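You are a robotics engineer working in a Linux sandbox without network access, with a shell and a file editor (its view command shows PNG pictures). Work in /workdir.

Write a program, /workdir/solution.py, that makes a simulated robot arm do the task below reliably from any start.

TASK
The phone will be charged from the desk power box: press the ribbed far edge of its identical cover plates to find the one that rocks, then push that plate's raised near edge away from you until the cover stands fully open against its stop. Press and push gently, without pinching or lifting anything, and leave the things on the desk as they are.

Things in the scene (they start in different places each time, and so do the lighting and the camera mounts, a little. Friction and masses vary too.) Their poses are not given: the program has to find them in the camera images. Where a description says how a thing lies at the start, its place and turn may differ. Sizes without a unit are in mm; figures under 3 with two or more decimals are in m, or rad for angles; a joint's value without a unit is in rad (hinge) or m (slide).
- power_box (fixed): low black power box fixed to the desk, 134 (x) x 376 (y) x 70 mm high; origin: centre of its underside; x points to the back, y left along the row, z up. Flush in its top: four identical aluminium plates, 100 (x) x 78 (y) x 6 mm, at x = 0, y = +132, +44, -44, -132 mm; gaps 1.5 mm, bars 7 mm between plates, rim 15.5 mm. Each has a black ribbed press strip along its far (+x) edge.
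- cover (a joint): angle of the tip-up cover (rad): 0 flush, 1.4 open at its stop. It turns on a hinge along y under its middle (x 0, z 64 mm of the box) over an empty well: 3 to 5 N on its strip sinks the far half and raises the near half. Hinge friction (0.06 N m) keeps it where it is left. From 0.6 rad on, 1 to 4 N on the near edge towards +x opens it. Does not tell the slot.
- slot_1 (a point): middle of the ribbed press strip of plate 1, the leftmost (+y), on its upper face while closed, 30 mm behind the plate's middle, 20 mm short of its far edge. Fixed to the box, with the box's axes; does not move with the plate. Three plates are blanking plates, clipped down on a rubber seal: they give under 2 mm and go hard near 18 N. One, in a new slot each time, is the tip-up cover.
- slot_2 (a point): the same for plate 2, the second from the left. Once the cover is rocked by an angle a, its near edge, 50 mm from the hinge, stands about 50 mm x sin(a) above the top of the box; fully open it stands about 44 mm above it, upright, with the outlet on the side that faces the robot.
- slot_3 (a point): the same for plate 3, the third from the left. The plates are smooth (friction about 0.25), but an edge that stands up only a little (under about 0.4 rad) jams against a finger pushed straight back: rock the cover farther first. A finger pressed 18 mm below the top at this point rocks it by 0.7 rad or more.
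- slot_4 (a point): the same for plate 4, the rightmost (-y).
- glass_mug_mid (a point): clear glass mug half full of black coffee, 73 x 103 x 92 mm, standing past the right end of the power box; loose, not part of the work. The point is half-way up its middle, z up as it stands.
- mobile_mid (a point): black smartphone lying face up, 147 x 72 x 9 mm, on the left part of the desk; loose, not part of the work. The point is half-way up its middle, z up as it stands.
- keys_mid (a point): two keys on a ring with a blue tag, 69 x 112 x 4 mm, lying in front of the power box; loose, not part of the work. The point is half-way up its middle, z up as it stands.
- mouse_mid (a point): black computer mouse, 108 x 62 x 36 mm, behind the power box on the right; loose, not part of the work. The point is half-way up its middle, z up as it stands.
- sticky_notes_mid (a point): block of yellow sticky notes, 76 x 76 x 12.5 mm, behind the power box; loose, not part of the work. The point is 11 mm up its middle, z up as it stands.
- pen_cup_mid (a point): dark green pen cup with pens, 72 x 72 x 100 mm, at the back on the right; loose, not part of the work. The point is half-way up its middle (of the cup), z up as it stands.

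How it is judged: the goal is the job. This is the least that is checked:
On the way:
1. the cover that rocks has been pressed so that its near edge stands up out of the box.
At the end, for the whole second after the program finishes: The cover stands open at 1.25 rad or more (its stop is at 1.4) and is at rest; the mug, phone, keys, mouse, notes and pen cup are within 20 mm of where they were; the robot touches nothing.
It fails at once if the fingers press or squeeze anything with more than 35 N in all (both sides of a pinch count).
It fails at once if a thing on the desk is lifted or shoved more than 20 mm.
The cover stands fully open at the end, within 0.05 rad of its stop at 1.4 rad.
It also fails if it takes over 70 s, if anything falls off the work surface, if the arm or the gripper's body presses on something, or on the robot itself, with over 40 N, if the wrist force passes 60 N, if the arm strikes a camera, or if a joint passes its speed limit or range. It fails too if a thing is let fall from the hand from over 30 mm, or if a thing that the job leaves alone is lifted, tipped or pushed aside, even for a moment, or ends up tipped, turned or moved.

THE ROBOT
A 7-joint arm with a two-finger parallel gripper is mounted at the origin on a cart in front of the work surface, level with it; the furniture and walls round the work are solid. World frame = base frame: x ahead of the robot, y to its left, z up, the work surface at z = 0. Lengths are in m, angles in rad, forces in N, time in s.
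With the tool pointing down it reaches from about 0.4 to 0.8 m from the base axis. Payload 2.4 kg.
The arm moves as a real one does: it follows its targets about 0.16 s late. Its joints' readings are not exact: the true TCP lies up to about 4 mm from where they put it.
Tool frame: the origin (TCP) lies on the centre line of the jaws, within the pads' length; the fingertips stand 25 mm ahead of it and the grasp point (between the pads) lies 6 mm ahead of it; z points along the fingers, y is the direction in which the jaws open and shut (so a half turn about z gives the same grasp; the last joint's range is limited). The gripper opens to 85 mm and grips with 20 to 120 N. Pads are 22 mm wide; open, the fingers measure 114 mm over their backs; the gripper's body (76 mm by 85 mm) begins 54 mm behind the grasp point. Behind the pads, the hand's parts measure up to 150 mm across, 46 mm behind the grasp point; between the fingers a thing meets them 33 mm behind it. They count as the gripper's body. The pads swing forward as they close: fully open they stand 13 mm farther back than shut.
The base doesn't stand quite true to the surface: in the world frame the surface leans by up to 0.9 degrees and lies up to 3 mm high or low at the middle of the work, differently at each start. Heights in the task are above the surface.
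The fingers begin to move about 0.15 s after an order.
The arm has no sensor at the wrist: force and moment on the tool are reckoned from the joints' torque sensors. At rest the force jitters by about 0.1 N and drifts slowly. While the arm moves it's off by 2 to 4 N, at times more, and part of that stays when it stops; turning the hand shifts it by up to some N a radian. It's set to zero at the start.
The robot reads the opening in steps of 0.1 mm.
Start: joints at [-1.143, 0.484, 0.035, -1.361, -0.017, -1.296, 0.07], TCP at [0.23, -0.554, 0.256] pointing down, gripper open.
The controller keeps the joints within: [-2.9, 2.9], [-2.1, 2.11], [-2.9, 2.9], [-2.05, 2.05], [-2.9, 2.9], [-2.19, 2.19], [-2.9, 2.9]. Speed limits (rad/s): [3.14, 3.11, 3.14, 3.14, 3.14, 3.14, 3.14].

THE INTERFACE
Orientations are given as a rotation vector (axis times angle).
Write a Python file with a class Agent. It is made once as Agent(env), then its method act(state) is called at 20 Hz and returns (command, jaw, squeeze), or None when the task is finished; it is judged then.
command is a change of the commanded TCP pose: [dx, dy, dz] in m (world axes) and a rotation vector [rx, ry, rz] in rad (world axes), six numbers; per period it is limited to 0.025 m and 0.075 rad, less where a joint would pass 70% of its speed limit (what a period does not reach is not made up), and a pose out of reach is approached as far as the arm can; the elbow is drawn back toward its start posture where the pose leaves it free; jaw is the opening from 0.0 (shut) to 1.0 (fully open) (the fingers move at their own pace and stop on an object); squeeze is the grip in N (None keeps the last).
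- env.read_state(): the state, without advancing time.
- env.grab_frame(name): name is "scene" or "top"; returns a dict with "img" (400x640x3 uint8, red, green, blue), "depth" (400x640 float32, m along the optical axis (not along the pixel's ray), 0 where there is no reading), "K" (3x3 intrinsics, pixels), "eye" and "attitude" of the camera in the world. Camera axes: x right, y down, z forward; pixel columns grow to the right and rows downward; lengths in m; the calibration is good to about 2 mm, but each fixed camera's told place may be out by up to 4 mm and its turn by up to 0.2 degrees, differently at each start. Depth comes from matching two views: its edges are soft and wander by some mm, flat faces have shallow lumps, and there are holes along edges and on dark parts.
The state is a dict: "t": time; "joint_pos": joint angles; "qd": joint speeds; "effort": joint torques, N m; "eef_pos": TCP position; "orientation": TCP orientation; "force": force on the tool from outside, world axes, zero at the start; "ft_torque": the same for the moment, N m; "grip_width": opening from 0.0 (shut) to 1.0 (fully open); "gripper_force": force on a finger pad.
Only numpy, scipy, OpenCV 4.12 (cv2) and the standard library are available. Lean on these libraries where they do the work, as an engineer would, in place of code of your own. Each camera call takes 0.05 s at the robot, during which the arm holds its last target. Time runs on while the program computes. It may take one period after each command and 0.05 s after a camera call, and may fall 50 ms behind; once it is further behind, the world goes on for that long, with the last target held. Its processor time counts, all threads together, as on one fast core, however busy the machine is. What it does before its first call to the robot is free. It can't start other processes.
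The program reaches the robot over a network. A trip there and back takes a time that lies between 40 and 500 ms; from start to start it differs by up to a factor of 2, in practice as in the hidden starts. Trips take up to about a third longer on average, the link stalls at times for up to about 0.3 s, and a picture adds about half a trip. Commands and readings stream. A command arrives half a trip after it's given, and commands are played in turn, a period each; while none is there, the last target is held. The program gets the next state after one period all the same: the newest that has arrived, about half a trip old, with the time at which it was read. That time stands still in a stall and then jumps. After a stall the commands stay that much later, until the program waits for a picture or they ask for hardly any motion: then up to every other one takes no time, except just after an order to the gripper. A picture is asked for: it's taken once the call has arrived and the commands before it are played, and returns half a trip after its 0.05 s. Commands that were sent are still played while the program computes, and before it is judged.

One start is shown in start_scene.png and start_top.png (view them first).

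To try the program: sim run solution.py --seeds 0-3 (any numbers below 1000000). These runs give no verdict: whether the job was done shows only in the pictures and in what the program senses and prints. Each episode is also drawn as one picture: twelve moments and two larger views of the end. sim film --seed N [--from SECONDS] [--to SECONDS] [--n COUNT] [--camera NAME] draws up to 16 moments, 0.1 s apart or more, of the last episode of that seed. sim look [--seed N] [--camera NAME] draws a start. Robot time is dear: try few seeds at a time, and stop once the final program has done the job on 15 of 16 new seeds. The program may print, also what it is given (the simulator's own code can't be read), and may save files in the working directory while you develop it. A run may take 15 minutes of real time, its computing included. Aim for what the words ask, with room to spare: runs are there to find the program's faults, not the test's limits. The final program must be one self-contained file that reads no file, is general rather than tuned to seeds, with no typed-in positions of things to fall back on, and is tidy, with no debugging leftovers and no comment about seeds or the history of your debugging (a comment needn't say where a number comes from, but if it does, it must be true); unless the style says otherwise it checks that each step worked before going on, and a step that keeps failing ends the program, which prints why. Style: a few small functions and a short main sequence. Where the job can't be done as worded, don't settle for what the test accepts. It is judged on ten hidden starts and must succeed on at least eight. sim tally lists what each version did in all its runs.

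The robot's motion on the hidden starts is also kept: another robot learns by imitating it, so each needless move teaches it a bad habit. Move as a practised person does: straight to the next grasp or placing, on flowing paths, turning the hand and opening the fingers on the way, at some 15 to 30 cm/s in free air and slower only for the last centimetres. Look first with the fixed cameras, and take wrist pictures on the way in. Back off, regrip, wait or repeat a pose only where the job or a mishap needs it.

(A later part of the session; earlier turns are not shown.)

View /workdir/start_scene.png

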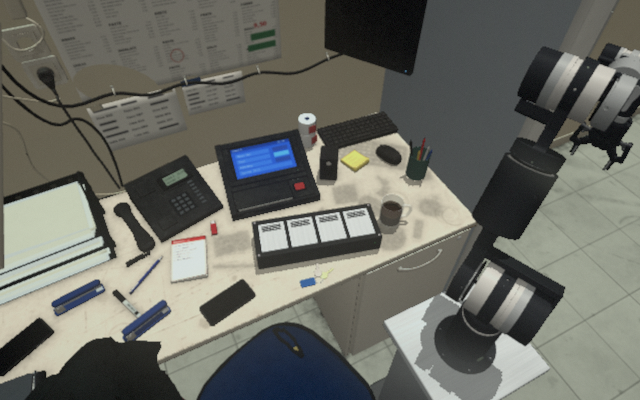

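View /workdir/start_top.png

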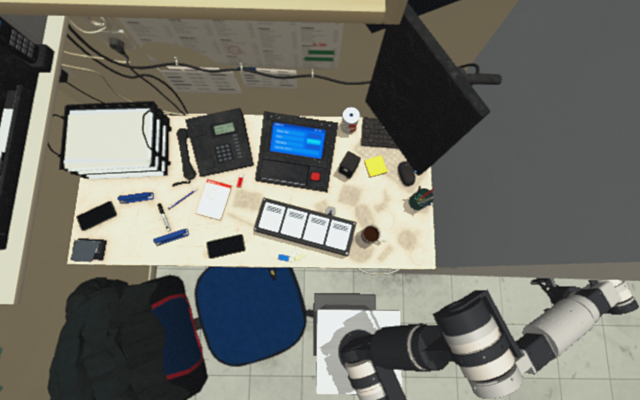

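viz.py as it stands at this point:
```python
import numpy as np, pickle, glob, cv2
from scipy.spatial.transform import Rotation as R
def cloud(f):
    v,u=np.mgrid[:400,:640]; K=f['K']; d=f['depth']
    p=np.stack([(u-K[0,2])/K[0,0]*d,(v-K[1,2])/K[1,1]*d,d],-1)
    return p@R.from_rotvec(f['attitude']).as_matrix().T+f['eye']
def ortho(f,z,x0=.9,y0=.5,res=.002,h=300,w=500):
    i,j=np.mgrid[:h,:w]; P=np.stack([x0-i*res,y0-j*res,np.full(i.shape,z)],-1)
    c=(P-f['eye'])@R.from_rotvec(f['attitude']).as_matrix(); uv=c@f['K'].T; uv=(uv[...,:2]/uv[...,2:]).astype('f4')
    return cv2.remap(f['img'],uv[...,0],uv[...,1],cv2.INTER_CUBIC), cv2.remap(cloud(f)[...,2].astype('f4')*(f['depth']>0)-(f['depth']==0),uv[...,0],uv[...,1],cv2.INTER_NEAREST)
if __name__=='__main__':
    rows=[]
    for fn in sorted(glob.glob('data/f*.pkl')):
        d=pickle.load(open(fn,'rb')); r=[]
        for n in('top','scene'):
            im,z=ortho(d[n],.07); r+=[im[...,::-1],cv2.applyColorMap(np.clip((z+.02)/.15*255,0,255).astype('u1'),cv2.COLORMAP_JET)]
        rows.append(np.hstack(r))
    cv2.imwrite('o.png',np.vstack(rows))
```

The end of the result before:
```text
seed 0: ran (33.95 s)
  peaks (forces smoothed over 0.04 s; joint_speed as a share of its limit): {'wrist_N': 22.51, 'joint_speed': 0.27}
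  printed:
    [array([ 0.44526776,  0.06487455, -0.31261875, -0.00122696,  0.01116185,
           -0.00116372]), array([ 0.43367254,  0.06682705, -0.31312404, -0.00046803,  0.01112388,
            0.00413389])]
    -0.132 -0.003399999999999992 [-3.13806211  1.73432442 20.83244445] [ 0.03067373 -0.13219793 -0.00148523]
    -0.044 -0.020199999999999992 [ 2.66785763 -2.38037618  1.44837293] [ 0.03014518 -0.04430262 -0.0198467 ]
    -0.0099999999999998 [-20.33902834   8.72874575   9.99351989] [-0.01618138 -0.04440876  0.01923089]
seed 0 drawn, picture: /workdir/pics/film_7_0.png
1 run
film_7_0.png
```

View /workdir/pics/film_7_0.png

```bash
cd /workdir; python -c "import matplotlib" ; cat > an.py <<'E'
import pickle,numpy as np,cv2
from viz import cloud
np.set_printoptions(precision=1,suppress=True,linewidth=170)
log,fr,o,B=pickle.load(open('data/exp1.pkl','rb'))
L=lambda p:(B.T@(p-o)-[0,0,.025])*1000
for i,(tag,c,st) in enumerate(log):
    if tag in('transit','over','back','hop') and i%5: continue
    if tag in('press','push') and i%2: continue
    print(tag.ljust(7),'%.2f'%st['t'],L(c),L(st['eef_pos']),B.T@st['force'],st['ft_torque'].round(1),'%.1f %.3f'%(st['gripper_force'],st['grip_width']), np.array2string(st['joint_pos'],precision=2) if tag=='transit' else '')
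cv2.imwrite('o.png',np.vstack([np.hstack([cv2.resize(f['img'][100:330,200:520,::-1],None,fx=2.2,fy=2.2,interpolation=cv2.INTER_CUBIC) for f in F[1:]]) for F in fr]))
E
python an.py
```

View /workdir/o.png

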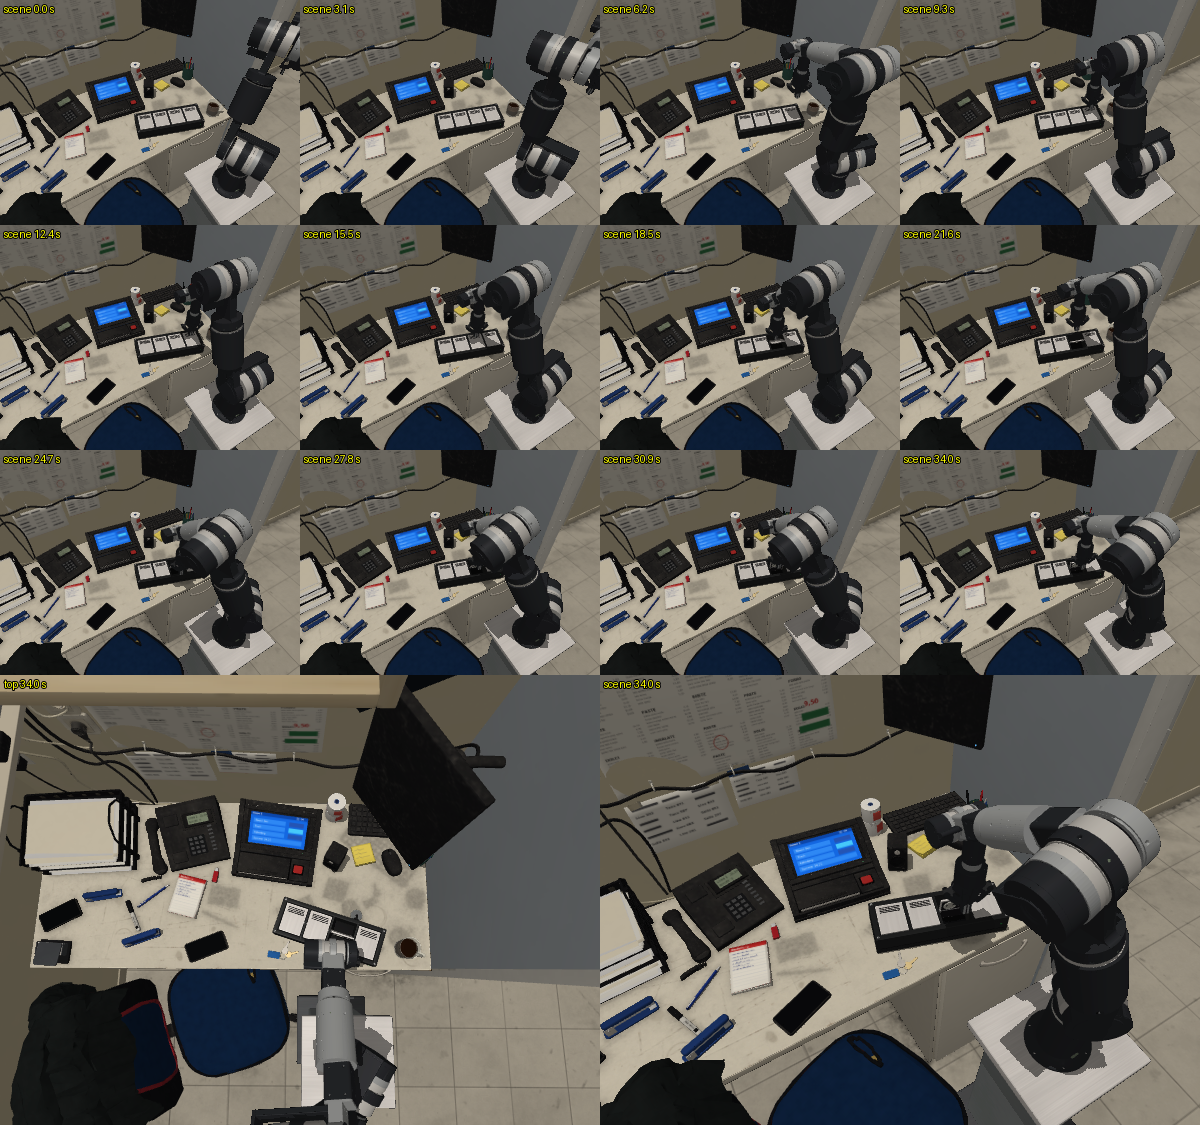

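```text
transit 0.00 [  -9.4 -651.9  165.8] [  -9.3 -652.   165.8] [0. 0. 0.] [-0. -0. -0.] 0.0 1.000 [-1.14  0.48  0.04 -1.36 -0.02 -1.3   0.07]
transit 0.65 [ -12.6 -650.   166.9] [  -9.3 -652.   165.8] [ 0.1 -0.1  0.2] [-0. -0. -0.] 0.0 1.000 [-1.14  0.48  0.04 -1.36 -0.02 -1.3   0.07]
transit 0.90 [ -20.2 -645.5  169.5] [ -10.7 -650.5  167. ] [0.5 0.3 0.2] [ 0.  -0.1  0. ] 0.0 0.634 [-1.14  0.48  0.04 -1.37 -0.02 -1.3   0.07]
transit 1.15 [ -31.9 -638.6  173.6] [ -17.4 -646.9  169.2] [ 1.2  0.2 -0.8] [-0.  -0.2 -0. ] 0.0 0.174 [-1.14  0.46  0.03 -1.39 -0.01 -1.29  0.05]
transit 1.40 [ -47.  -629.2  178.9] [ -28.3 -640.8  172.8] [ 0.2  0.9 -0.7] [ 0.1 -0.   0. ] 0.0 0.000 [-1.15  0.44  0.03 -1.42 -0.01 -1.29  0.03]
transit 1.65 [ -65.2 -617.4  185.7] [ -42.6 -632.2  177.8] [ 1.1  1.7 -1.3] [ 0.2 -0.2  0. ] 0.0 0.000 [-1.15  0.4   0.02 -1.46 -0.01 -1.29  0.  ]
transit 1.90 [ -85.6 -602.9  193.9] [ -59.9 -621.1  184.2] [ 0.5  0.9 -2. ] [ 0.1 -0.   0. ] 0.0 0.000 [-1.15  0.35  0.01 -1.51 -0.   -1.28 -0.03]
transit 2.15 [-107.1 -584.9  203.9] [ -79.5 -607.6  192.1] [-1.6  1.5 -3.8] [0.3 0.4 0.1] 0.0 0.000 [-1.15  0.3  -0.01 -1.56  0.   -1.28 -0.08]
transit 2.40 [-128.6 -562.8  215.9] [-101.6 -591.1  201.6] [-2.7  0.3 -3.1] [0.1 0.6 0.1] 0.0 0.000 [-1.15  0.24 -0.02 -1.61  0.01 -1.29 -0.12]
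transit 2.65 [-148.4 -535.5  230.2] [-122.8 -569.7  213. ] [-0.2 -0.1 -1.8] [-0.   0.1  0. ] 0.0 0.000 [-1.14  0.17 -0.04 -1.67  0.01 -1.3  -0.16]
transit 2.90 [-164.5 -503.3  246. ] [-142.7 -543.5  226.7] [-1.2 -0.6 -1.2] [-0.   0.3  0. ] 0.0 0.000 [-1.13  0.09 -0.05 -1.72  0.01 -1.33 -0.19]
transit 3.15 [-174.2 -467.5  261.6] [-159.8 -512.4  242.1] [-0.8 -1.2 -2.6] [-0.2  0.3 -0. ] 0.0 0.000 [-1.1   0.01 -0.06 -1.77  0.   -1.37 -0.21]
transit 3.40 [-174.6 -429.7  274.6] [-172.5 -478.1  257.9] [-4.  -1.2 -0.4] [0.  0.7 0.1] 0.0 0.000 [-1.06 -0.08 -0.05 -1.81  0.   -1.41 -0.2 ]
transit 3.65 [-163.7 -391.7  282.8] [-175.7 -440.9  271.7] [-3.9 -0.9 -2.3] [-0.   0.8  0.1] 0.0 0.000 [-1.01 -0.16 -0.03 -1.85  0.   -1.46 -0.18]
transit 3.90 [-144.7 -353.9  286.1] [-167.1 -402.7  281.3] [-3.5 -1.6 -1. ] [-0.1  0.7  0.1] 0.0 0.000 [-0.95 -0.22  0.01 -1.87  0.01 -1.49 -0.12]
transit 4.15 [-123.8 -316.4  285.1] [-149.6 -364.8  285.7] [-4.2  0.7 -0.4] [0.3 0.6 0.2] 0.0 0.000 [-0.89 -0.25  0.07 -1.88  0.02 -1.51 -0.05]
transit 4.40 [-104.2 -279.7  279.7] [-129.2 -327.2  285.9] [-4.9 -2.  -2.9] [-0.2  1.   0.1] 0.0 0.000 [-0.81 -0.26  0.12 -1.89  0.04 -1.51  0.03]
transit 4.65 [ -85.6 -245.   268.3] [-109.8 -289.9  282.4] [-5.2 -2.2 -1. ] [-0.2  1.   0.1] 0.0 0.000 [-0.74 -0.26  0.17 -1.9   0.05 -1.5   0.11]
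transit 4.90 [ -67.6 -213.5  250. ] [ -91.1 -254.6  272.9] [-5.1 -1.4 -1.5] [-0.   1.   0.2] 0.0 0.000 [-0.66 -0.25  0.2  -1.91  0.06 -1.47  0.18]
transit 5.15 [ -50.6 -186.4  226.1] [ -73.  -222.1  256.6] [-5.8 -2.9 -0.4] [-0.2  1.1  0.2] 0.0 0.000 [-0.57 -0.22  0.23 -1.93  0.06 -1.43  0.24]
transit 5.40 [ -34.9 -164.4  198.9] [ -55.7 -193.1  234.2] [-5.  -1.5 -1. ] [-0.   0.9  0.2] 0.0 0.000 [-0.5  -0.17  0.25 -1.95  0.05 -1.36  0.3 ]
transit 5.65 [ -20.7 -148.   170.1] [ -39.1 -170.2  207.2] [-6.  -2.5 -0.9] [-0.1  1.1  0.2] 0.0 0.000 [-0.43 -0.11  0.25 -1.97  0.04 -1.29  0.33]
transit 5.90 [  -8.5 -137.1  141.7] [ -24.5 -151.1  178.7] [-4.9 -2.4 -0.6] [-0.2  1.   0.2] 0.0 0.000 [-0.36 -0.05  0.25 -1.98  0.02 -1.21  0.36]
transit 6.15 [   1.9 -131.2  114.9] [ -11.7 -138.8  150. ] [-5.1 -0.7 -1.6] [0.1 0.9 0.2] 0.0 0.000 [-0.3   0.01  0.22 -2.    0.01 -1.13  0.36]
transit 6.40 [  10.4 -129.2   90.8] [  -0.7 -132.6  122.5] [-4.6 -1.9 -0.6] [-0.1  0.8  0.2] 0.0 0.000 [-0.25  0.07  0.19 -2.01 -0.   -1.06  0.35]
transit 6.65 [  17.3 -129.3   70. ] [   8.4 -129.9   97.6] [-6.  -1.9 -0.4] [-0.   1.1  0.2] 0.0 0.000 [-0.22  0.13  0.16 -2.01 -0.01 -1.    0.33]
transit 6.90 [  22.7 -130.2   53.1] [  15.7 -129.5   75.9] [-7.2 -1.6  0.3] [0.2 1.2 0.3] 0.0 0.000 [-0.18  0.18  0.12 -2.02 -0.01 -0.95  0.31]
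transit 7.15 [  26.7 -131.1   40.5] [  21.6 -130.5   58. ] [-7.6 -2.4 -0.2] [0.  1.3 0.3] 0.0 0.000 [-0.16  0.22  0.09 -2.02 -0.01 -0.9   0.28]
transit 7.40 [  29.2 -131.8   32.7] [  25.4 -131.5   43.9] [-5.3 -2.9 -1.1] [-0.2  1.1  0.2] 0.0 0.000 [-0.15  0.26  0.07 -2.02 -0.01 -0.87  0.26]
transit 7.65 [  30. -132.   30.] [  28.  -132.1   34.6] [-4.2 -1.6 -1.5] [-0.1  0.8  0.2] 0.0 0.000 [-0.13  0.28  0.05 -2.01 -0.01 -0.85  0.24]
transit 7.90 [  30. -132.   30.] [  29.8 -132.3   30.8] [-4.2 -0.9 -1.6] [0.  0.7 0.2] 0.0 0.000 [-0.12  0.29  0.04 -2.01 -0.   -0.84  0.23]
transit 8.15 [  30. -132.   30.] [  30.2 -132.3   30.5] [-4.1 -0.7 -1.3] [0.  0.7 0.2] 0.0 0.000 [-0.11  0.3   0.02 -2.01  0.   -0.84  0.22]
hop     8.85 [  30.  -132.    16.1] [  30.3 -132.3   30.4] [-4.  -1.  -1.2] [0.  0.7 0.2] 0.0 0.000 
hop     9.10 [  30. -132.   15.] [  31.5 -132.1   21.4] [-5.6 -3.1 -1.5] [-0.3  1.1  0.2] 0.0 0.000 
press   9.35 [  30.  -132.    14.6] [  30.1 -132.3   15.3] [-5.3 -3.   0.1] [-0.2  1.   0.2] 0.0 0.000 
press   9.45 [  30.  -132.    13.8] [  29.9 -132.3   15.3] [-5.6 -3.1 -0. ] [-0.2  1.1  0.2] 0.0 0.000 
press   9.55 [  30. -132.   13.] [  29.5 -132.4   15.2] [-5.4 -3.2 -0. ] [-0.3  1.   0.2] 0.0 0.000 
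press   9.65 [  30.  -132.    12.2] [  29.4 -132.5   14.7] [-5.6 -3.8  0.2] [-0.3  1.1  0.2] 0.0 0.000 
press   9.75 [  30.  -132.    11.4] [  29.7 -132.4   14.1] [-5.4 -4.1 -0.1] [-0.4  1.1  0.2] 0.0 0.000 
press   9.85 [  30.  -132.    10.6] [  29.9 -132.4   13.4] [-5.  -3.7  0.5] [-0.3  1.   0.2] 0.0 0.000 
press   9.95 [  30.  -132.     9.8] [  30.  -132.3   12.6] [-5.1 -4.2  1. ] [-0.4  1.   0.2] 0.0 0.000 
press   10.05 [  30. -132.    9.] [  30.1 -132.3   11.8] [-5.7 -4.4  0.6] [-0.4  1.1  0.2] 0.0 0.000 
press   10.15 [  30.  -132.     8.2] [  30.1 -132.3   11.1] [-5.2 -3.7  1. ] [-0.3  1.   0.2] 0.0 0.000 
press   10.25 [  30.  -132.     7.4] [  30.1 -132.3   10.3] [-5.3 -4.1  0.9] [-0.4  1.   0.2] 0.0 0.000 
press   10.35 [  30.  -132.     6.6] [  30.2 -132.3    9.5] [-5.1 -4.3  0.8] [-0.4  1.   0.2] 0.0 0.000 
press   10.45 [  30.  -132.     5.8] [  30.2 -132.3    8.7] [-5.3 -3.7  0.6] [-0.3  1.   0.2] 0.0 0.000 
press   10.55 [  30. -132.    5.] [  30.2 -132.3    7.9] [-5.4 -3.5  0.7] [-0.3  1.1  0.2] 0.0 0.000 
press   10.65 [  30.  -132.     4.2] [  30.2 -132.3    7.1] [-5.1 -3.6  1. ] [-0.3  1.   0.2] 0.0 0.000 
press   10.75 [  30.  -132.     3.4] [  30.2 -132.3    6.3] [-5.6 -3.6  1. ] [-0.3  1.   0.2] 0.0 0.000 
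press   10.85 [  30.  -132.     2.6] [  30.3 -132.3    5.5] [-5.5 -3.4  1.4] [-0.2  1.   0.2] 0.0 0.000 
press   10.95 [  30.  -132.     1.8] [  30.3 -132.3    4.8] [-5.5 -3.3  1. ] [-0.2  1.   0.2] 0.0 0.000 
press   11.05 [  30. -132.    1.] [  30.4 -132.3    4. ] [-5.4 -3.3  0.7] [-0.2  1.   0.2] 0.0 0.000 
press   11.15 [  30.  -132.     0.2] [  30.4 -132.2    3.2] [-5.7 -3.6  0.2] [-0.3  1.1  0.2] 0.0 0.000 
press   11.25 [  30.  -132.    -0.6] [  30.5 -132.2    2.5] [-6.  -3.9  0. ] [-0.3  1.2  0.2] 0.0 0.000 
press   11.35 [  30.  -132.    -1.4] [  30.6 -132.2    1.7] [-6.6 -3.7 -0.3] [-0.3  1.3  0.3] 0.0 0.000 
press   11.45 [  30.  -132.    -2.2] [  30.6 -132.2    0.9] [-6.5 -3.7 -0.3] [-0.3  1.2  0.3] 0.0 0.000 
press   11.55 [  30. -132.   -3.] [  30.7 -132.2    0.3] [-7.1 -3.   5. ] [-0.2  1.4  0.2] 2.6 0.000 
hold    11.65 [  30.  -132.    -3.4] [  30.7 -132.2   -0.2] [-8.3 -2.9  9.4] [-0.1  1.6  0.2] 4.8 0.000 
hold    11.70 [  30.  -132.    -3.4] [  30.7 -132.2   -0.5] [-8.5 -3.  11.2] [-0.   1.6  0.3] 5.8 0.000 
hold    11.75 [  30.  -132.    -3.4] [  30.7 -132.2   -0.7] [-8.7 -3.1 13.5] [0.  1.7 0.2] 6.9 0.000 
hold    11.80 [  30.  -132.    -3.4] [  30.7 -132.2   -1. ] [-8.9 -2.5 15.6] [0.1 1.7 0.2] 7.9 0.000 
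hold    11.85 [  30.  -132.    -3.4] [  30.7 -132.2   -1.2] [-9.4 -2.7 17.4] [0.1 1.7 0.2] 8.9 0.000 
hold    11.90 [  30.  -132.    -3.4] [  30.7 -132.2   -1.4] [-9.1 -2.4 18.6] [0.1 1.7 0.2] 9.6 0.000 
hold    11.95 [  30.  -132.    -3.4] [  30.7 -132.2   -1.5] [-9.1 -2.3 19.3] [0.1 1.7 0.2] 10.0 0.000 
hold    12.00 [  30.  -132.    -3.4] [  30.7 -132.2   -1.5] [-9.2 -2.2 20.8] [0.1 1.7 0.2] 10.7 0.000 
hold    12.05 [  30.  -132.    -3.4] [  30.7 -132.2   -1.5] [-9.3 -2.3 20.7] [0.1 1.7 0.2] 10.6 0.000 
hold    12.10 [  30.  -132.    -3.4] [  30.7 -132.2   -1.5] [-9.  -2.4 20.9] [0.1 1.7 0.2] 10.8 0.000 
hold    12.15 [  30.  -132.    -3.4] [  30.7 -132.2   -1.5] [-8.8 -2.1 21.4] [0.1 1.6 0.2] 11.0 0.000 
hold    12.20 [  30.  -132.    -3.4] [  30.7 -132.2   -1.5] [-8.6 -2.  21.7] [0.1 1.6 0.2] 11.1 0.000 
up      12.25 [  30.  -132.    -2.4] [  30.7 -132.2   -1.5] [-8.9 -2.1 20.9] [0.1 1.7 0.2] 10.8 0.000 
up      12.30 [  30.  -132.     0.2] [  30.7 -132.2   -1.5] [-9.3 -2.1 21.4] [0.2 1.7 0.2] 11.1 0.000 
up      12.35 [  30.  -132.     3.8] [  30.7 -132.2   -1.5] [-9.1 -2.2 21.5] [0.2 1.7 0.2] 11.1 0.000 
up      12.40 [  30.  -132.     7.8] [  30.7 -132.2   -1.5] [-9.4 -2.1 21.8] [0.2 1.7 0.2] 11.1 0.000 
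up      12.45 [  30.  -132.    11.4] [  30.7 -132.2   -1.5] [-9.3 -2.3 20.3] [0.2 1.7 0.2] 10.5 0.000 
up      12.50 [  30. -132.   14.] [  30.7 -132.2   -1.4] [-8.7 -2.1 18.3] [0.1 1.6 0.2] 9.4 0.000 
up      12.55 [  30. -132.   15.] [  30.7 -132.2   -1. ] [-6.8 -2.2 14. ] [0.  1.3 0.2] 7.4 0.000 
hop     12.60 [  30.  -131.7   15. ] [  30.6 -132.2    0.4] [-3.9 -2.6  2.4] [-0.2  0.8  0.2] 1.7 0.000 
hop     12.85 [  30.  -121.6   15. ] [  30.2 -132.    13.4] [-4.9 -1.9 -0.5] [-0.1  0.9  0.2] 0.0 0.000 
hop     13.10 [  30.  -101.9   15. ] [  30.1 -126.1   15.4] [-4.4 -2.4 -0.6] [-0.2  0.8  0.2] 0.0 0.000 
hop     13.35 [ 30.  -78.6  15. ] [  30.4 -108.2   15.8] [-6.7 -4.6 -0.1] [-0.4  1.3  0.3] 0.0 0.000 
hop     13.60 [ 30.  -57.7  15. ] [ 30.3 -85.3  15.4] [-6.6 -3.7 -0.2] [-0.3  1.2  0.3] 0.0 0.000 
hop     13.85 [ 30.  -45.3  15. ] [ 30.2 -63.4  15.3] [-5.8 -2.9 -0.2] [-0.2  1.1  0.2] 0.0 0.000 
hop     14.10 [ 30. -44.  15.] [ 30.2 -48.4  15.3] [-7.5 -2.3 -0.1] [-0.   1.3  0.3] 0.0 0.000 
hop     14.35 [ 30. -44.  15.] [ 30.1 -44.1  15.3] [-7.4 -2.7 -0.2] [-0.1  1.3  0.3] 0.0 0.000 
press   14.45 [ 30.  -44.   14.2] [ 30.1 -43.7  15.3] [-7.4 -3.  -0.2] [-0.1  1.3  0.3] 0.0 0.000 
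press   14.55 [ 30.  -44.   13.4] [ 30.2 -44.   15.4] [-7.5 -3.2 -0.2] [-0.1  1.4  0.3] 0.0 0.000 
press   14.65 [ 30.  -44.   12.6] [ 30.2 -44.3  15.3] [-7.2 -3.1 -0.7] [-0.1  1.3  0.3] 0.0 0.000 
press   14.75 [ 30.  -44.   11.8] [ 29.9 -44.4  14.8] [-7.5 -3.2 -0.7] [-0.1  1.4  0.3] 0.0 0.000 
press   14.85 [ 30. -44.  11.] [ 30.2 -44.3  14.1] [-7.  -3.2 -0.5] [-0.2  1.3  0.3] 0.0 0.000 
press   14.95 [ 30.  -44.   10.2] [ 30.5 -44.1  13.4] [-6.9 -3.  -0.8] [-0.2  1.3  0.3] 0.0 0.000 
press   15.05 [ 30.  -44.    9.4] [ 30.8 -44.   12.7] [-6.9 -3.2 -0.2] [-0.2  1.3  0.3] 0.0 0.000 
press   15.15 [ 30.  -44.    8.6] [ 30.9 -43.9  12. ] [-7.6 -3.5 -0.3] [-0.2  1.4  0.3] 0.0 0.000 
press   15.25 [ 30.  -44.    7.8] [ 30.6 -44.1  11. ] [-7.1 -3.4  0.2] [-0.2  1.3  0.3] 0.0 0.000 
press   15.35 [ 30. -44.   7.] [ 30.4 -44.2  10. ] [-6.8 -3.8 -0. ] [-0.2  1.3  0.3] 0.0 0.000 
press   15.45 [ 30.  -44.    6.2] [ 30.3 -44.2   9.2] [-6.9 -3.5 -0.4] [-0.2  1.3  0.3] 0.0 0.000 
press   15.55 [ 30.  -44.    5.4] [ 30.3 -44.3   8.4] [-7.  -4.4 -0.7] [-0.3  1.4  0.3] 0.0 0.000 
press   15.65 [ 30.  -44.    4.6] [ 30.2 -44.3   7.5] [-6.1 -3.9 -0.6] [-0.3  1.2  0.2] 0.0 0.000 
press   15.75 [ 30.  -44.    3.8] [ 30.2 -44.3   6.7] [-5.9 -3.4 -0.6] [-0.3  1.2  0.2] 0.0 0.000 
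press   15.85 [ 30. -44.   3.] [ 30.2 -44.3   5.9] [-6.6 -3.4 -0.5] [-0.3  1.3  0.3] 0.0 0.000 
press   15.95 [ 30.  -44.    2.2] [ 30.2 -44.3   5.1] [-6.7 -2.7 -0.6] [-0.1  1.3  0.3] 0.0 0.000 
press   16.05 [ 30.  -44.    1.4] [ 30.2 -44.3   4.3] [-6.9 -2.8 -0.7] [-0.1  1.3  0.3] 0.0 0.000 
press   16.15 [ 30.  -44.    0.6] [ 30.2 -44.3   3.5] [-6.9 -2.8 -0.9] [-0.1  1.3  0.3] 0.0 0.000 
press   16.25 [ 30.  -44.   -0.2] [ 30.2 -44.3   2.7] [-6.7 -2.8 -0.4] [-0.1  1.3  0.3] 0.0 0.000 
press   16.35 [ 30. -44.  -1.] [ 30.2 -44.3   1.9] [-7.4 -3.  -0. ] [-0.1  1.3  0.3] 0.0 0.000 
press   16.45 [ 30.  -44.   -1.8] [ 30.2 -44.3   1.1] [-6.9 -2.7 -0.6] [-0.1  1.3  0.3] 0.0 0.000 
press   16.55 [ 30.  -44.   -2.6] [ 30.2 -44.3   0.3] [-7.1 -2.2  2.2] [-0.1  1.3  0.3] 1.3 0.000 
press   16.65 [ 30.  -44.   -3.4] [ 30.4 -44.3  -0.2] [-7.4 -2.5  2.4] [-0.1  1.4  0.3] 1.5 0.000 
press   16.75 [ 30.  -44.   -4.2] [ 30.5 -44.3  -1. ] [-7.  -2.4  2.3] [-0.1  1.3  0.3] 1.7 0.000 
press   16.85 [ 30. -44.  -5.] [ 30.7 -44.3  -1.8] [-6.1 -2.5  2.5] [-0.2  1.1  0.3] 1.7 0.000 
press   16.95 [ 30.  -44.   -5.8] [ 30.8 -44.3  -2.6] [-4.7 -3.3  2.2] [-0.4  1.   0.3] 1.8 0.000 
press   17.05 [ 30.  -44.   -6.6] [ 30.9 -44.3  -3.4] [-3.9 -3.2  2.8] [-0.4  0.8  0.3] 1.9 0.000 
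press   17.15 [ 30.  -44.   -7.4] [ 30.9 -44.3  -4.3] [-3.8 -3.3  2.7] [-0.3  0.8  0.3] 2.0 0.000 
press   17.25 [ 30.  -44.   -8.2] [ 30.7 -44.2  -5.1] [-3.9 -3.2  2.5] [-0.4  0.7  0.3] 2.0 -0.000 
press   17.35 [ 30. -44.  -9.] [ 30.6 -44.2  -6. ] [-2.9 -3.3  2.3] [-0.5  0.6  0.3] 2.0 -0.000 
press   17.45 [ 30.  -44.   -9.8] [ 30.5 -44.2  -6.8] [-3.  -4.1  2.2] [-0.6  0.7  0.2] 2.0 -0.000 
press   17.55 [ 30.  -44.  -10.6] [ 30.4 -44.2  -7.6] [-2.7 -4.4  1.3] [-0.7  0.7  0.2] 2.0 -0.000 
press   17.65 [ 30.  -44.  -11.4] [ 30.3 -44.2  -8.5] [-3.1 -4.8  0.3] [-0.7  0.8  0.2] 2.0 -0.000 
press   17.75 [ 30.  -44.  -12.2] [ 30.2 -44.2  -9.3] [-3.9 -3.9  0.6] [-0.5  0.9  0.3] 1.9 -0.000 
press   17.85 [ 30. -44. -13.] [ 30.1 -44.2 -10.1] [-4.6 -3.3  0.4] [-0.4  0.9  0.3] 1.9 -0.000 
press   17.95 [ 30.  -44.  -13.8] [ 29.9 -44.2 -11. ] [-4.6 -3.3  0.9] [-0.4  0.9  0.3] 1.7 -0.000 
press   18.05 [ 30.  -44.  -14.6] [ 29.7 -44.2 -11.8] [-4.9 -2.9  1.6] [-0.3  1.   0.2] 1.6 -0.000 
press   18.15 [ 30.  -44.  -15.4] [ 29.5 -44.3 -12.7] [-5.2 -2.9  1.7] [-0.3  1.1  0.2] 1.4 -0.000 
press   18.25 [ 30.  -44.  -16.2] [ 29.7 -44.4 -13.4] [-5.8 -3.6  1.4] [-0.3  1.2  0.3] 1.4 -0.000 
press   18.35 [ 30. -44. -17.] [ 29.9 -44.4 -14.2] [-5.2 -4.1  0.9] [-0.5  1.1  0.2] 1.4 -0.000 
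press   18.45 [ 30.  -44.  -17.8] [ 30.  -44.4 -14.9] [-5.1 -4.4  1.6] [-0.5  1.1  0.2] 1.4 -0.000 
press   18.55 [ 30.  -44.  -18.6] [ 30.1 -44.4 -15.7] [-4.7 -4.   1.9] [-0.5  1.   0.2] 1.4 -0.000 
press   18.65 [ 30.  -44.  -19.4] [ 30.2 -44.4 -16.5] [-4.8 -3.9  1.6] [-0.5  1.   0.2] 1.4 -0.000 
press   18.75 [ 30.  -44.  -20.2] [ 30.2 -44.3 -17.3] [-5.1 -4.2  1.4] [-0.5  1.1  0.2] 1.4 -0.000 
hold    18.80 [ 30.  -44.  -20.2] [ 30.2 -44.3 -17.7] [-5.  -4.   1.3] [-0.4  1.1  0.3] 1.4 -0.000 
hold    18.85 [ 30.  -44.  -20.2] [ 30.2 -44.3 -18.1] [-4.7 -4.2  1.6] [-0.5  1.   0.2] 1.4 -0.000 
hold    18.90 [ 30.  -44.  -20.2] [ 30.2 -44.3 -18.5] [-4.2 -4.2  1.3] [-0.5  0.9  0.2] 1.4 -0.000 
hold    18.95 [ 30.  -44.  -20.2] [ 30.2 -44.3 -18.9] [-3.9 -4.3  1.3] [-0.6  0.9  0.2] 1.4 -0.000 
hold    19.00 [ 30.  -44.  -20.2] [ 30.2 -44.3 -19.3] [-4.1 -4.7  1.3] [-0.6  0.9  0.2] 1.4 -0.000 
hold    19.05 [ 30.  -44.  -20.2] [ 30.2 -44.3 -19.6] [-3.4 -4.3  1.2] [-0.6  0.9  0.2] 1.4 -0.000 
hold    19.10 [ 30.  -44.  -20.2] [ 30.2 -44.3 -19.8] [-3.6 -4.1  1.3] [-0.6  0.9  0.2] 1.3 -0.000 
hold    19.15 [ 30.  -44.  -20.2] [ 30.1 -44.3 -19.8] [-3.5 -4.1  1.1] [-0.5  0.9  0.2] 1.3 -0.000 
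hold    19.20 [ 30.  -44.  -20.2] [ 30.2 -44.3 -19.8] [-3.6 -4.2  1.1] [-0.5  0.9  0.2] 1.3 -0.000 
hold    19.25 [ 30.  -44.  -20.2] [ 30.2 -44.3 -19.8] [-3.8 -4.   1.2] [-0.5  0.9  0.2] 1.3 -0.000 
hold    19.30 [ 30.  -44.  -20.2] [ 30.2 -44.3 -19.8] [-3.9 -4.2  1.1] [-0.5  0.9  0.2] 1.3 -0.000 
hold    19.35 [ 30.  -44.  -20.2] [ 30.2 -44.3 -19.8] [-3.8 -4.1  1. ] [-0.5  0.9  0.2] 1.3 -0.000 
over    20.06 [ 30.  -44.  -12.4] [ 30.1 -44.3 -19.9] [-3.3 -3.7  1.2] [-0.5  0.8  0.2] 1.3 -0.000 
over    20.31 [ 30.  -44.    6.3] [ 28.3 -44.9 -16.8] [-5.4 -4.2 -2.1] [-0.5  1.1  0.2] 0.0 0.000 
over    20.56 [ 30.  -44.   29.1] [ 29.6 -44.3   0.7] [-3.3 -3.5 -2. ] [-0.5  0.8  0.1] 0.0 0.000 
over    20.81 [ 30.  -44.   49.2] [ 30.1 -44.2  23.2] [-6.1 -2.8 -0.5] [-0.1  1.1  0.2] 0.0 0.000 
over    21.06 [ 30.  -44.   59.7] [ 30.3 -44.2  44.4] [-6.6 -3.3 -1.2] [-0.2  1.3  0.3] 0.0 0.000 
over    21.31 [ 30. -44.  60.] [ 30.3 -44.2  57.8] [-7.4 -2.3 -0.2] [0.  1.3 0.3] 0.0 0.000 
over    22.01 [ 25.4 -44.   60. ] [ 30.2 -44.3  60.3] [-6.8 -1.6  0.1] [0.1 1.2 0.3] 0.0 0.000 
over    22.26 [  9.6 -44.   60. ] [ 28.4 -43.9  61.1] [-6.6 -1.7 -0.2] [0.1 1.2 0.3] 0.0 0.000 
over    22.51 [-12.8 -44.   60. ] [ 14.6 -44.3  60.5] [-5.8 -1.1 -0.3] [0.1 1.  0.3] 0.0 0.000 
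over    22.76 [-36.6 -44.   60. ] [ -6.3 -44.3  60.5] [-5.3 -2.3 -1.4] [-0.2  1.   0.2] 0.0 0.000 
over    23.01 [-57. -44.  60.] [-30.  -44.3  60.6] [-5.6 -3.6  0.8] [-0.3  1.1  0.2] 0.0 0.000 
over    23.26 [-68.8 -44.   60. ] [-51.4 -44.4  61.2] [-7.  -2.7 -0.4] [-0.1  1.3  0.3] 0.0 0.000 
over    23.51 [-70.  -44.   54.6] [-66.  -44.5  61.1] [-6.5 -2.4 -0.4] [-0.1  1.2  0.3] 0.0 0.000 
over    23.76 [-70.  -44.   33.2] [-69.8 -43.5  58.2] [-5.8 -3.7 -0.3] [-0.3  1.2  0.2] 0.0 0.000 
over    24.01 [-70. -44.  20.] [-69.8 -44.3  39.8] [-6.2 -3.4 -2.1] [-0.3  1.2  0.2] 0.0 0.000 
over    24.26 [-70. -44.  20.] [-69.9 -45.1  22.4] [-3.9 -2.9 -1.8] [-0.3  0.8  0.2] 0.0 0.000 
push    24.46 [-69.4 -44.   20. ] [-69.8 -44.4  20.6] [-4.1 -4.2 -0.9] [-0.5  0.9  0.1] 0.0 0.000 
push    24.56 [-68.2 -44.   20. ] [-69.8 -44.2  20.6] [-4.4 -3.8 -0.7] [-0.4  0.9  0.2] 0.0 0.000 
push    24.66 [-67. -44.  20.] [-69.8 -44.2  20.6] [-4.4 -3.5 -0.6] [-0.4  0.9  0.2] 0.0 0.000 
push    24.76 [-65.8 -44.   20. ] [-69.8 -44.3  20.3] [-5.1 -3.5 -0.7] [-0.4  1.   0.2] 0.0 0.000 
push    24.86 [-64.6 -44.   20. ] [-68.8 -44.8  20.2] [-4.8 -3.5 -0.8] [-0.4  1.   0.2] 0.0 0.000 
push    24.96 [-63.4 -44.   20. ] [-67.  -45.   20.4] [-5.6 -3.7 -1.1] [-0.4  1.1  0.2] 0.0 0.000 
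push    25.06 [-62.2 -44.   20. ] [-65.8 -44.7  20.4] [-5.1 -4.  -0.9] [-0.4  1.1  0.2] 0.0 0.000 
push    25.16 [-61. -44.  20.] [-64.6 -44.5  20.4] [-5.1 -3.7 -1.4] [-0.4  1.1  0.2] 0.0 0.000 
push    25.26 [-59.8 -44.   20. ] [-63.4 -44.5  20.4] [-5.6 -3.7 -1.8] [-0.4  1.1  0.2] 0.0 0.000 
push    25.36 [-58.6 -44.   20. ] [-62.2 -44.4  20.4] [-5.4 -3.3 -1.9] [-0.3  1.1  0.2] 0.0 0.000 
push    25.46 [-57.4 -44.   20. ] [-61.  -44.4  20.4] [-5.6 -3.5 -1.6] [-0.3  1.1  0.2] 0.0 0.000 
push    25.56 [-56.2 -44.   20. ] [-59.8 -44.4  20.4] [-5.8 -3.6 -1. ] [-0.3  1.1  0.2] 0.0 0.000 
push    25.66 [-55. -44.  20.] [-58.6 -44.3  20.4] [-5.3 -3.4 -0.8] [-0.3  1.1  0.2] 0.0 0.000 
push    25.76 [-53.8 -44.   20. ] [-57.4 -44.3  20.4] [-5.5 -3.4  0.1] [-0.3  1.1  0.2] 0.0 0.000 
push    25.86 [-52.6 -44.   20. ] [-56.2 -44.3  20.4] [-6.2 -3.3  0. ] [-0.2  1.2  0.2] 0.0 0.000 
push    25.96 [-51.4 -44.   20. ] [-55.  -44.3  20.4] [-5.5 -3.9  0.3] [-0.3  1.1  0.2] 0.0 0.000 
push    26.06 [-50.2 -44.   20. ] [-53.8 -44.3  20.4] [-5.7 -3.5  1.3] [-0.2  1.1  0.2] 0.0 0.000 
push    26.16 [-49. -44.  20.] [-52.6 -44.3  20.4] [-5.3 -4.   0.5] [-0.3  1.   0.2] 0.0 0.000 
push    26.26 [-47.8 -44.   20. ] [-51.4 -44.3  20.4] [-5.6 -3.9  0.3] [-0.3  1.1  0.2] 0.0 0.000 
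push    26.36 [-46.6 -44.   20. ] [-50.3 -44.3  20.4] [-5.8 -4.2 -0.2] [-0.4  1.2  0.2] 0.0 0.000 
push    26.46 [-45.4 -44.   20. ] [-49.  -44.3  20.4] [-6.1 -4.6 -0. ] [-0.5  1.2  0.2] 0.0 0.000 
push    26.56 [-44.2 -44.   20. ] [-47.8 -44.3  20.4] [-6.3 -4.2 -0.1] [-0.4  1.2  0.2] 0.0 0.000 
push    26.66 [-43. -44.  20.] [-46.6 -44.3  20.4] [-6.5 -4.7 -0.2] [-0.5  1.3  0.2] 0.0 0.000 
push    26.76 [-41.8 -44.   20. ] [-45.5 -44.3  20.4] [-6.  -5.2 -0.8] [-0.5  1.3  0.2] 0.0 0.000 
push    26.86 [-40.6 -44.   20. ] [-44.2 -44.3  20.4] [-6.2 -5.5 -0.6] [-0.6  1.3  0.2] 0.0 0.000 
push    26.92 [-39.4 -44.   20. ] [-43.5 -44.3  20.4] [-6.1 -5.5 -0.7] [-0.6  1.3  0.2] 0.0 0.000 
push    26.92 [-38.2 -44.   20. ] [-43.5 -44.3  20.4] [-6.1 -5.5 -0.7] [-0.6  1.3  0.2] 0.0 0.000 
push    27.16 [-37. -44.  20.] [-40.8 -44.3  20.4] [-5.6 -4.6 -1. ] [-0.5  1.2  0.2] 0.0 0.000 
push    27.26 [-35.8 -44.   20. ] [-40.5 -44.3  20.3] [-5.7 -4.2 -1.2] [-0.4  1.2  0.2] 0.0 0.000 
push    27.36 [-34.6 -44.   20. ] [-40.1 -44.3  20.4] [-5.7 -4.6 -1.3] [-0.5  1.2  0.2] 0.0 0.000 
push    27.46 [-33.4 -44.   20. ] [-39.  -44.3  20.4] [-5.7 -4.3 -0.8] [-0.4  1.2  0.2] 0.0 0.000 
push    27.56 [-32.2 -44.   20. ] [-38.6 -44.3  20.2] [-8.2 -4.1  0.5] [-0.2  1.6  0.2] 1.2 0.000 
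push    27.66 [-31. -44.  20.] [-37.2 -44.3  20.2] [-8.4 -3.7  0.1] [-0.2  1.6  0.3] 1.1 0.000 
push    27.76 [-29.8 -44.   20. ] [-35.7 -44.3  20.3] [-8.4 -4.  -0.3] [-0.3  1.6  0.2] 1.0 0.000 
push    27.86 [-28.6 -44.   20. ] [-34.3 -44.3  20.3] [-8.7 -4.   0. ] [-0.2  1.7  0.3] 1.0 0.000 
push    27.96 [-27.4 -44.   20. ] [-33.1 -44.3  20.4] [-9.1 -4.2 -0.1] [-0.2  1.7  0.3] 0.9 0.000 
push    28.06 [-26.2 -44.   20. ] [-31.8 -44.3  20.4] [-8.6 -3.9  0.2] [-0.2  1.7  0.3] 0.9 0.000 
push    28.16 [-25. -44.  20.] [-30.6 -44.3  20.4] [-8.8 -3.7  0.1] [-0.2  1.6  0.3] 0.9 0.000 
push    28.26 [-23.8 -44.   20. ] [-29.4 -44.3  20.4] [-9.1 -3.6 -0.4] [-0.2  1.7  0.3] 0.8 0.000 
push    28.36 [-22.6 -44.   20. ] [-28.2 -44.3  20.4] [-8.3 -3.6  0.3] [-0.2  1.6  0.3] 0.8 0.000 
push    28.46 [-21.4 -44.   20. ] [-27.  -44.3  20.4] [-8.3 -3.2 -0.4] [-0.2  1.5  0.3] 0.8 0.000 
push    28.56 [-20.2 -44.   20. ] [-25.8 -44.3  20.4] [-7.7 -3.8 -0. ] [-0.2  1.4  0.3] 0.8 0.000 
push    28.66 [-19. -44.  20.] [-24.6 -44.3  20.4] [-7.1 -3.  -0.1] [-0.1  1.3  0.2] 0.7 0.000 
push    28.76 [-17.8 -44.   20. ] [-23.4 -44.3  20.4] [-7.3 -2.3  0.2] [-0.   1.3  0.3] 0.7 0.000 
push    28.86 [-16.6 -44.   20. ] [-22.2 -44.3  20.4] [-7.9 -2.  -0.3] [-0.   1.4  0.3] 0.7 0.000 
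push    28.96 [-15.4 -44.   20. ] [-21.  -44.3  20.4] [-7.7 -2.7 -0.1] [-0.1  1.4  0.3] 0.7 0.000 
push    29.06 [-14.2 -44.   20. ] [-19.8 -44.3  20.4] [-7.9 -2.6 -0.1] [-0.1  1.4  0.3] 0.7 0.000 
push    29.16 [-13. -44.  20.] [-18.6 -44.3  20.4] [-7.3 -3.4  0.2] [-0.2  1.4  0.3] 0.7 0.000 
push    29.26 [-11.8 -44.   20. ] [-17.4 -44.3  20.4] [-7.6 -3.  -0.4] [-0.2  1.4  0.3] 0.7 0.000 
push    29.36 [-10.6 -44.   20. ] [-16.8 -44.3  20.3] [-9.7 -3.1  0.8] [-0.   1.8  0.3] 1.9 0.000 
hold    29.46 [-10. -44.  20.] [-16.6 -44.3  20.1] [-13.6  -2.8   2.4] [0.2 2.3 0.3] 3.8 -0.000 
hold    29.51 [-10. -44.  20.] [-16.6 -44.3  20. ] [-15.1  -2.9   3.2] [0.2 2.6 0.3] 4.5 -0.000 
hold    29.56 [-10. -44.  20.] [-16.5 -44.4  19.9] [-17.   -2.8   4. ] [0.4 2.8 0.3] 5.3 -0.000 
hold    29.61 [-10. -44.  20.] [-16.4 -44.4  19.8] [-18.2  -2.7   4.5] [0.4 3.1 0.3] 6.0 -0.000 
hold    29.66 [-10. -44.  20.] [-16.4 -44.4  19.7] [-19.5  -2.9   5.3] [0.5 3.3 0.3] 6.8 -0.000 
hold    29.71 [-10. -44.  20.] [-16.3 -44.4  19.6] [-20.9  -2.6   6.1] [0.6 3.5 0.3] 7.6 -0.000 
hold    29.76 [-10. -44.  20.] [-16.3 -44.4  19.5] [-22.7  -2.3   7. ] [0.7 3.8 0.3] 8.4 -0.000 
hold    29.81 [-10. -44.  20.] [-16.2 -44.4  19.4] [-24.3  -2.    7.8] [0.9 4.  0.3] 9.1 -0.000 
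hold    29.86 [-10. -44.  20.] [-16.2 -44.4  19.3] [-25.1  -2.1   8.4] [0.9 4.1 0.3] 9.6 -0.000 
hold    29.91 [-10. -44.  20.] [-16.2 -44.4  19.3] [-26.   -2.    8.4] [0.9 4.3 0.3] 9.9 -0.000 
hold    29.96 [-10. -44.  20.] [-16.2 -44.4  19.2] [-26.1  -2.    8.8] [0.9 4.3 0.3] 10.0 -0.000 
hold    30.01 [-10. -44.  20.] [-16.2 -44.4  19.2] [-26.2  -2.1   9.1] [1.  4.3 0.3] 10.1 -0.000 
back    30.15 [-17.3 -44.   20.1] [-16.2 -44.4  19.2] [-26.3  -2.5   8.9] [0.9 4.3 0.3] 10.1 -0.000 
back    30.51 [-35.3 -44.   21.3] [-16.2 -44.4  19.2] [-26.3  -2.4   8.6] [0.9 4.3 0.3] 10.1 -0.000 
back    30.76 [-55.8 -44.   27.2] [-17.4 -43.4  19.6] [-5.9 -2.5 -0.1] [-0.1  1.1  0.3] 0.0 -0.000 
back    31.01 [-69.7 -44.   42.8] [-35.5 -44.   21.8] [-4.9 -3.5 -0.4] [-0.3  1.   0.2] 0.0 0.000 
back    31.26 [-76.5 -44.   62.9] [-55.3 -43.9  28.4] [-4.1 -2.7 -1.9] [-0.3  0.8  0.1] 0.0 0.000 
back    31.51 [-79.5 -44.   77.3] [-69.1 -43.8  43.9] [-5.9 -2.7 -1.3] [-0.2  1.1  0.2] 0.0 0.000 
back    31.76 [-80. -44.  80.] [-76.8 -44.5  63.1] [-6.4 -2.9 -0.8] [-0.2  1.2  0.3] 0.0 0.000 
back    32.01 [-80. -44.  80.] [-79.2 -44.2  77.2] [-5.1 -2.3 -0.3] [-0.1  0.9  0.2] 0.0 0.000 
Traceback (most recent call last):
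  File "<string>", line 1, in <module>
    import matplotlib
ModuleNotFoundError: No module named 'matplotlib'
```

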